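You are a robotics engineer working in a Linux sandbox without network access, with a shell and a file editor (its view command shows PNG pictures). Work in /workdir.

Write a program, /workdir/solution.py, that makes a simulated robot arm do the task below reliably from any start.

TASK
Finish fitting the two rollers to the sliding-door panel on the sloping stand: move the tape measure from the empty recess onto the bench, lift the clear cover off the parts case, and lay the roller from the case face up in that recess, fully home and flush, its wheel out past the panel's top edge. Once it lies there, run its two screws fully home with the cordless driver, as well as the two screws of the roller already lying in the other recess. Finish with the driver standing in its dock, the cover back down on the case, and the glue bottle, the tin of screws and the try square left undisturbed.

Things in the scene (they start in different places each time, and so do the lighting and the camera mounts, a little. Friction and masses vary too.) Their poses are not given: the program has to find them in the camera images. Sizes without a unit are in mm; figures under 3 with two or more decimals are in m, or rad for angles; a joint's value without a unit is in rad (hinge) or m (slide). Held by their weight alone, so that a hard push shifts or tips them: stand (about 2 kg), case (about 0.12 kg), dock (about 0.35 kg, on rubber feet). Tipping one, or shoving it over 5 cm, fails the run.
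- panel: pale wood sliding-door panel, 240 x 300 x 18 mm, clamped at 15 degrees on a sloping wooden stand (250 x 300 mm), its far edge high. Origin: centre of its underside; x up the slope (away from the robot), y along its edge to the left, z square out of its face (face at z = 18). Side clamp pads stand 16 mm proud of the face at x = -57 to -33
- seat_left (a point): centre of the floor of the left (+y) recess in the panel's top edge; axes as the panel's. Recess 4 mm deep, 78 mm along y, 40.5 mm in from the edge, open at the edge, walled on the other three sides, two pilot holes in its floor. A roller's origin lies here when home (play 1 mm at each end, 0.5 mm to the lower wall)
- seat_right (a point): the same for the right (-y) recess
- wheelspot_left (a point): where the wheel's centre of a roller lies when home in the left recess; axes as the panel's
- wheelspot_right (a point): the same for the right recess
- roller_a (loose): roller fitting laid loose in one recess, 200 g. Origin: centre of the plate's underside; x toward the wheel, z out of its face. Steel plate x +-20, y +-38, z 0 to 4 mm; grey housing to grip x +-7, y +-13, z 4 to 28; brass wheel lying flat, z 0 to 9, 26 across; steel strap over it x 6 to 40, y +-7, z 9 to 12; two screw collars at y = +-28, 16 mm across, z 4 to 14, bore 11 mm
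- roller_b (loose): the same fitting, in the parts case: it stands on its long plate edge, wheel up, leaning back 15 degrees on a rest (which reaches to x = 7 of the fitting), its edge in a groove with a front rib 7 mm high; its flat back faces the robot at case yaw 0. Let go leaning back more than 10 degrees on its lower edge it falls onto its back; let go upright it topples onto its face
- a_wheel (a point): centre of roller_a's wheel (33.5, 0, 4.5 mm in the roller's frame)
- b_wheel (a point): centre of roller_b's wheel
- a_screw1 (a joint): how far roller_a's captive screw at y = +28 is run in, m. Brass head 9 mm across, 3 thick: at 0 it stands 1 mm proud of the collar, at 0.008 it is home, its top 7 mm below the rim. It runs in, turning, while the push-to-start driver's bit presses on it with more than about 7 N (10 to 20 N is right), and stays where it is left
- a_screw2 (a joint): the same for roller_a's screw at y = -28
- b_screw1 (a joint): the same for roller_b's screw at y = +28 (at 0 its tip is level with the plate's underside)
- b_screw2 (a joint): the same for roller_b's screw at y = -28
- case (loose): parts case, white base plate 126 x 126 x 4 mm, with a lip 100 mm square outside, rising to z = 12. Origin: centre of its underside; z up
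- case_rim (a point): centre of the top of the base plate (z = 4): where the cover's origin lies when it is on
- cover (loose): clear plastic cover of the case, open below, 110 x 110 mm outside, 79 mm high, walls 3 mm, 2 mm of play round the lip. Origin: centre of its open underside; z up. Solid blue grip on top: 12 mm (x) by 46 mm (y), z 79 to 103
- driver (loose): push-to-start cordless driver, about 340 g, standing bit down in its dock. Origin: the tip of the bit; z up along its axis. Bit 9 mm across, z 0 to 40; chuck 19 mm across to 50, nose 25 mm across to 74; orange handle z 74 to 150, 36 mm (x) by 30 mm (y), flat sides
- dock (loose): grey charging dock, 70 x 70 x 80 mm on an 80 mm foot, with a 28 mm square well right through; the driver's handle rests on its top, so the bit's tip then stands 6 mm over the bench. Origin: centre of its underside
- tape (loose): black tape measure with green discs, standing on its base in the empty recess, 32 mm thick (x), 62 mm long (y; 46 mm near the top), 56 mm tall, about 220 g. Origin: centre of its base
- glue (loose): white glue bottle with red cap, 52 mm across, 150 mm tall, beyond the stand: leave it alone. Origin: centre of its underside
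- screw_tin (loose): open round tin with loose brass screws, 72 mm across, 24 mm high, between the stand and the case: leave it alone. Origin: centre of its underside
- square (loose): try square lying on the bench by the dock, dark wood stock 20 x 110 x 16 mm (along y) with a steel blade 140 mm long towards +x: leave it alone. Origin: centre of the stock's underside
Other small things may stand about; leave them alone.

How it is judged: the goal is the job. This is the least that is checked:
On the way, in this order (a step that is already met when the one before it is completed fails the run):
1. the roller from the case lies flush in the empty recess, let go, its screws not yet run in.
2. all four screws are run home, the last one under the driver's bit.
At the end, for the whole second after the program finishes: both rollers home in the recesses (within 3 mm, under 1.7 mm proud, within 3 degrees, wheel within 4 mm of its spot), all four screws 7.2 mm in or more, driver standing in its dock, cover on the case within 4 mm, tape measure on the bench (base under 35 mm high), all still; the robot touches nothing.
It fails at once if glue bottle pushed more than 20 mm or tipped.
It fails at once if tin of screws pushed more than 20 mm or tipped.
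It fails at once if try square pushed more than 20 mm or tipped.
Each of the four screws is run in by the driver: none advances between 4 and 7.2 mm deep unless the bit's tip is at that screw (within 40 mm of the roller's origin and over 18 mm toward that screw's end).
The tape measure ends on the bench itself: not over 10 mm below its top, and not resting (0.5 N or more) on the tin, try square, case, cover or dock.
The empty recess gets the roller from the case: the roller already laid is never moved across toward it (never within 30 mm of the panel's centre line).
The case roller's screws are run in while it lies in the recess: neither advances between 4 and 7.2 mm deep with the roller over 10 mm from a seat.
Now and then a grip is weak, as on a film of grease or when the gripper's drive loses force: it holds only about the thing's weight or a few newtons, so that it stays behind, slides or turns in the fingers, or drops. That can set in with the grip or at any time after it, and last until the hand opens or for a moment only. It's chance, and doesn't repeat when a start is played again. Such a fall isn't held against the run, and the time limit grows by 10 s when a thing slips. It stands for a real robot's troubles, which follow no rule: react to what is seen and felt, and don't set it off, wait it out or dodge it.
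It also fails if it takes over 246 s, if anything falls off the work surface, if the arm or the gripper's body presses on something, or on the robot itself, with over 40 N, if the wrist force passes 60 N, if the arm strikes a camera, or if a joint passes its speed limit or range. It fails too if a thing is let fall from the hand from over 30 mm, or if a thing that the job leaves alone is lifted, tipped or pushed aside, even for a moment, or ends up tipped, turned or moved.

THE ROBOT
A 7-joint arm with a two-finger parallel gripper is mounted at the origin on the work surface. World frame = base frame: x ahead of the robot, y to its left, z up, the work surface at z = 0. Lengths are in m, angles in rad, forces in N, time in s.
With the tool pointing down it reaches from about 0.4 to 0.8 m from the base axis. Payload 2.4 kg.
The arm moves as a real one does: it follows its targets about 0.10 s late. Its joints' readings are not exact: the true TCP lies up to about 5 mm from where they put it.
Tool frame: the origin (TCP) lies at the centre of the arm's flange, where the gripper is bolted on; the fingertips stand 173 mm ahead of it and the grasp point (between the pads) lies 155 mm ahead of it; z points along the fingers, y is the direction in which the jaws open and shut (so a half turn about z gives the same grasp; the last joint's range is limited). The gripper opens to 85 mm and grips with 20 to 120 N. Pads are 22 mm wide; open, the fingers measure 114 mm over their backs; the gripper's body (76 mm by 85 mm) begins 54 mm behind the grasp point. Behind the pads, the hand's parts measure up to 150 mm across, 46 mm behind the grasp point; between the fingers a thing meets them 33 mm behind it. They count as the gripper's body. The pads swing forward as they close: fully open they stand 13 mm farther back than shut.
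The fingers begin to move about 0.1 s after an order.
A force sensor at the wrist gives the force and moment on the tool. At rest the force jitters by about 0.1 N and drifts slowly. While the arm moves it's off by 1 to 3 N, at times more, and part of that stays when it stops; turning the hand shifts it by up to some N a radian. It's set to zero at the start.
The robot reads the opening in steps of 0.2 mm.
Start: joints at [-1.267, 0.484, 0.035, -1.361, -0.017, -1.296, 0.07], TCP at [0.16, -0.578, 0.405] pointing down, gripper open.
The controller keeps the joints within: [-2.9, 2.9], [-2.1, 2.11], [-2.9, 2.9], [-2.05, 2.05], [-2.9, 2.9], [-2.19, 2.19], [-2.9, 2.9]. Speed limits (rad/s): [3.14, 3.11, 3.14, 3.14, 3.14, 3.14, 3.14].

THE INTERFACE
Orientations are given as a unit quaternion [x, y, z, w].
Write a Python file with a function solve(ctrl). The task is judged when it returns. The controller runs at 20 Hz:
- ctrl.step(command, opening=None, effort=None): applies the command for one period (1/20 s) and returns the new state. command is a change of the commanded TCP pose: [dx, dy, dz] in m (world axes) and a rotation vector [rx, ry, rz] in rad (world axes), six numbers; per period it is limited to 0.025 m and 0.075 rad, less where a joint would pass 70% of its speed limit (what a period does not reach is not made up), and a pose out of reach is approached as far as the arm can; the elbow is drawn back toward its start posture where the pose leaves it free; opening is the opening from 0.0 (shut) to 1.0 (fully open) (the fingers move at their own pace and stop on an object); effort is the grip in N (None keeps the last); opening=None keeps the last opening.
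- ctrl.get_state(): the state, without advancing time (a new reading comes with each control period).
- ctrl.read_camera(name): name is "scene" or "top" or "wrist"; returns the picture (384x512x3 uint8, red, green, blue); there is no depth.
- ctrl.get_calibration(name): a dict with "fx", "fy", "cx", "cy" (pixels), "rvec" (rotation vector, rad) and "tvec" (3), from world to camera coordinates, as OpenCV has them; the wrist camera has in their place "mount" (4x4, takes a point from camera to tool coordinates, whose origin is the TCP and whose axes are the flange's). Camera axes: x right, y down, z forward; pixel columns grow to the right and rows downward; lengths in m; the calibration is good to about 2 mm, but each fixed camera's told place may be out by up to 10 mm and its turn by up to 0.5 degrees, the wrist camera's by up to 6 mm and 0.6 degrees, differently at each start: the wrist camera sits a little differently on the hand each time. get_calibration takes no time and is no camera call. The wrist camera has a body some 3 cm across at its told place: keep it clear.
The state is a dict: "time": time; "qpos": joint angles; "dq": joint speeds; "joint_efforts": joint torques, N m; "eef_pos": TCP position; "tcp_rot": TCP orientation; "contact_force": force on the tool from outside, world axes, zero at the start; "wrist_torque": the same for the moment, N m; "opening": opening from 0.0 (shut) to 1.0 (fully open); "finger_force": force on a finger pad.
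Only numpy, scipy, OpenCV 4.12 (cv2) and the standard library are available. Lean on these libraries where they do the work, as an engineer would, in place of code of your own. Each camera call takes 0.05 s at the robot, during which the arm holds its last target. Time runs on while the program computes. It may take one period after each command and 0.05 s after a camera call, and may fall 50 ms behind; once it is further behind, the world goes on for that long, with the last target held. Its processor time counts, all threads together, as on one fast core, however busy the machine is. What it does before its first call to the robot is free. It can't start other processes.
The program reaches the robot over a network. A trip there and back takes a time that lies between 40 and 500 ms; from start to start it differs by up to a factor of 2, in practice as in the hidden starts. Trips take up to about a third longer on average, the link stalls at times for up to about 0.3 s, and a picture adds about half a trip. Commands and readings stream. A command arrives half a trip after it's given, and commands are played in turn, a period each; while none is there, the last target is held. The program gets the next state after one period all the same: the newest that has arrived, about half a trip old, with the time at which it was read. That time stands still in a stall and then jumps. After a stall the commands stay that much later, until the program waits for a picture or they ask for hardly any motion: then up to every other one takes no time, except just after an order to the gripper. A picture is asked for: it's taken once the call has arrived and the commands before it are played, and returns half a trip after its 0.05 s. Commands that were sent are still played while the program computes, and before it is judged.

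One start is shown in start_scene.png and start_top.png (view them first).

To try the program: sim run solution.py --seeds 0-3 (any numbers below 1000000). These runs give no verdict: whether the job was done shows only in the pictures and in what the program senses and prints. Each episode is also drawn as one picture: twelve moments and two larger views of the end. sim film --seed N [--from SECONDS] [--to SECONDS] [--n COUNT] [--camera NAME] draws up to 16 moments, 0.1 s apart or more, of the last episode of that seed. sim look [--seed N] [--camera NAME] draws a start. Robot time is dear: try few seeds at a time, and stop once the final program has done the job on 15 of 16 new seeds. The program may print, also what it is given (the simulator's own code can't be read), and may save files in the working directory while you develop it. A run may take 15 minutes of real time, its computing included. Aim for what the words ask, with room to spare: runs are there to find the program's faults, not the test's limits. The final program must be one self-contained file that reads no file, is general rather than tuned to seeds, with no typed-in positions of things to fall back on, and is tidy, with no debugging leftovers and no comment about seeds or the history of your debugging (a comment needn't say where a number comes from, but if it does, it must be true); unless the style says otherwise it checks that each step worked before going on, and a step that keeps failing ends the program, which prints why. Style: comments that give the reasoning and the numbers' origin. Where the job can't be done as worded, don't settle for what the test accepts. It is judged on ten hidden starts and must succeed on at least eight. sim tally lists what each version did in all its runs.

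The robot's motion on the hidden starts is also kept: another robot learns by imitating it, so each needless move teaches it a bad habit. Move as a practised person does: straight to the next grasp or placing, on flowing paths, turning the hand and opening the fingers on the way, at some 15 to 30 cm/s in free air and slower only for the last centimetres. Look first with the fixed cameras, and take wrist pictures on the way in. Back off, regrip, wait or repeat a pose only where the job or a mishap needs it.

View /workdir/start_scene.png

View /workdir/start_top.png

```bash
cd /workdir; ls -la; sim --help; sim run --help; sim look --help; sim film --help; nproc; python3 -c "import numpy,scipy,cv2;print(numpy.__version__,scipy.__version__)"; pip list 2>/dev/null
```

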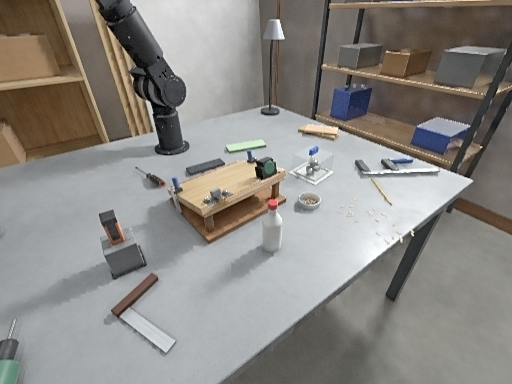

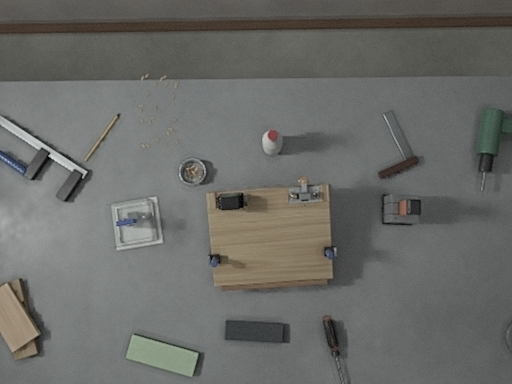

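```text
total 520
drwxr-xr-x  3 agent agent   4096 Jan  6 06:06 .
drwxr-xr-x 23 root  root    4096 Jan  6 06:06 ..
drwxr-xr-x  2 agent agent   4096 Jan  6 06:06 pics
-rw-r--r--  1 agent agent 268312 Jan  1  1970 start_scene.png
-rw-r--r--  1 agent agent 247379 Jan  1  1970 start_top.png
usage: sim [-h] {run,look,film,tally} ...

positional arguments:
  {run,look,film,tally}

options:
  -h, --help            show this help message and exit
usage: sim run [-h] [--seeds SEEDS] [--film] program

positional arguments:
  program

options:
  -h, --help     show this help message and exit
  --seeds SEEDS
  --film
usage: sim look [-h] [--seed SEED] [--camera CAMERA]

options:
  -h, --help       show this help message and exit
  --seed SEED
  --camera CAMERA
usage: sim film [-h] [--seed SEED] [--from START] [--to STOP] [--n N]
                [--camera CAMERA]

options:
  -h, --help       show this help message and exit
  --seed SEED
  --from START
  --to STOP
  --n N
  --camera CAMERA
4
2.3.5 1.16.1
```

```bash
cd /workdir; mkdir -p d; cat > p0.py <<'E'
import numpy as np, cv2, pickle, time, os
def solve(ctrl):
    s=ctrl.get_state(); print(s)
    D={'s':s}
    for n in ['scene','top','wrist']:
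        D[n]=ctrl.read_camera(n); D['c'+n]=ctrl.get_calibration(n); print(n,D['c'+n], ctrl.get_state()['time'])
    tag='%d'%(abs(D['ctop']['tvec'][0])*1e6)
    print(tag, os.getcwd(), [a for a in dir(ctrl) if not a.startswith('_')])
    pickle.dump(D,open('d/p0_%s.pkl'%tag,'wb'))
E
time sim run p0.py --seeds 0-1; ls d pics; sim look --seed 2 --camera top; sim look --seed 2 --camera wrist; sim tally
```

```text
seed 0: ran (1.66 s)
  peaks (forces smoothed over 0.04 s; joint_speed as a share of its limit): {'wrist_N': 0.02, 'joint_speed': 0.0}
  printed:
    {'time': 0.0, 'qpos': array([-1.26730152,  0.48451952,  0.03537256, -1.36105488, -0.01701169,
           -1.2965004 ,  0.07010271]), 'dq': array([-2.38727641e-03, -1.08533103e-03, -1.91238279e-03, -5.90430537e-05,
            1.14421986e-03,  5.03595785e-03,  5.01267646e-04]), 'joint_efforts': array([-2.03175980e-02, -3.93563813e+01, -1.55545043e+00,  1.65930097e+01,
           -6.10247768e-01, -1.36341614e-02,  1.98916378e-02]), 'eef_pos': array([ 0.15997701, -0.57826511,  0.40462067]), 'tcp_rot': array([ 7.95817586e-01, -6.05536423e-01, -5.07586194e-05, -9.22066611e-05]), 'contact_force': array([0., 0., 0.]), 'wrist_torque': array([-0.00324441, -0.00209861, -0.00488011]), 'finger_force': 0.0, 'opening': 1.0005386416861828}
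    scene {'fx': 258.77581518551807, 'fy': 258.77581518551807, 'cx': 255.53035616141506, 'cy': 189.09031239884214, 'rvec': array([ 2.03440327,  1.08863165, -0.51149092]), 'tvec': array([-0.3712428 , -0.26516588,  1.2188074 ])} 0.1
    top {'fx': 461.3704364824645, 'fy': 461.3704364824645, 'cx': 259.95919272645153, 'cy': 181.9110536714502, 'rvec': array([ 2.13917869, -2.16080466,  0.15289176]), 'tvec': array([0.00457358, 0.67136878, 1.14631467])} 0.225
    wrist {'fx': 293.27318995609824, 'fy': 293.27318995609824, 'cx': 257.1220249442207, 'cy': 190.9038853305764, 'mount': array([[-4.08669422e-04, -9.45357134e-01, -3.26036380e-01,
             8.35100817e-02],
           [ 9.99999646e-01, -6.26228209e-04,  5.62329971e-04,
            -2.17857886e-02],
           [-7.35775828e-04, -3.26036035e-01,  9.45357056e-01,
             3.07813201e-02],
           [ 0.00000000e+00,  0.00000000e+00,  0.00000000e+00,
             1.00000000e+00]])} 0.3417
    4573 /workdir ['Unreachable', 'get_calibration', 'get_state', 'read_camera', 'step']
seed 1: ran (1.75 s)
  peaks (forces smoothed over 0.04 s; joint_speed as a share of its limit): {'wrist_N': 0.02, 'joint_speed': 0.0}
  printed:
    {'time': 0.0, 'qpos': array([-1.26729967,  0.48452121,  0.03536999, -1.36105672, -0.01701117,
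           -1.29649552,  0.07009907]), 'dq': array([-0.00201562, -0.00014147,  0.00293653,  0.00213963,  0.00146325,
            0.0031068 ,  0.0012294 ]), 'joint_efforts': array([-1.74214715e-02, -3.93348314e+01, -1.54509059e+00,  1.66186624e+01,
           -5.91051363e-01, -5.35747783e-03,  1.95542238e-02]), 'eef_pos': array([ 0.15997709, -0.57826537,  0.40461903]), 'tcp_rot': array([ 7.95818525e-01, -6.05535188e-01, -5.03824644e-05, -9.15850362e-05]), 'contact_force': array([0., 0., 0.]), 'wrist_torque': array([ 0.00481575, -0.01101821,  0.00325985]), 'finger_force': 0.0, 'opening': 1.0005386416861828}
    scene {'fx': 258.77581518551807, 'fy': 258.77581518551807, 'cx': 255.53035616141506, 'cy': 189.09031239884214, 'rvec': array([ 2.00367824,  1.03169655, -0.50917833]), 'tvec': array([-0.39841683, -0.24151518,  1.20575118])} 0.1167
    top {'fx': 461.3704364824645, 'fy': 461.3704364824645, 'cx': 259.95919272645153, 'cy': 181.9110536714502, 'rvec': array([ 2.11988545, -2.16339061,  0.1545954 ]), 'tvec': array([0.03095275, 0.66197945, 1.16098236])} 0.2667
    wrist {'fx': 293.27318995609824, 'fy': 293.27318995609824, 'cx': 257.1220249442207, 'cy': 190.9038853305764, 'mount': array([[-4.08669422e-04, -9.45357134e-01, -3.26036380e-01,
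             8.35097550e-02],
           [ 9.99999646e-01, -6.26228209e-04,  5.62329971e-04,
            -2.17859321e-02],
           [-7.35775828e-04, -3.26036035e-01,  9.45357056e-01,
             3.07855453e-02],
           [ 0.00000000e+00,  0.00000000e+00,  0.00000000e+00,
             1.00000000e+00]])} 0.4167
    30952 /workdir ['Unreachable', 'get_calibration', 'get_state', 'read_camera', 'step']
2 run
d:
p0_30952.pkl
p0_4573.pkl

pics:
picture: /workdir/pics/look_1.png
picture: /workdir/pics/look_2.png
version 1, p0.py: 2 runs, on seeds 0-1; peak wrist force 0 N, highest fall 0 mm, largest shift of a thing to be left alone 0 mm
The program as it stands hasn't run.

real	0m12.180s
user	0m0.069s
sys	0m0.033s
```

View /workdir/pics/look_1.png

View /workdir/pics/look_2.png

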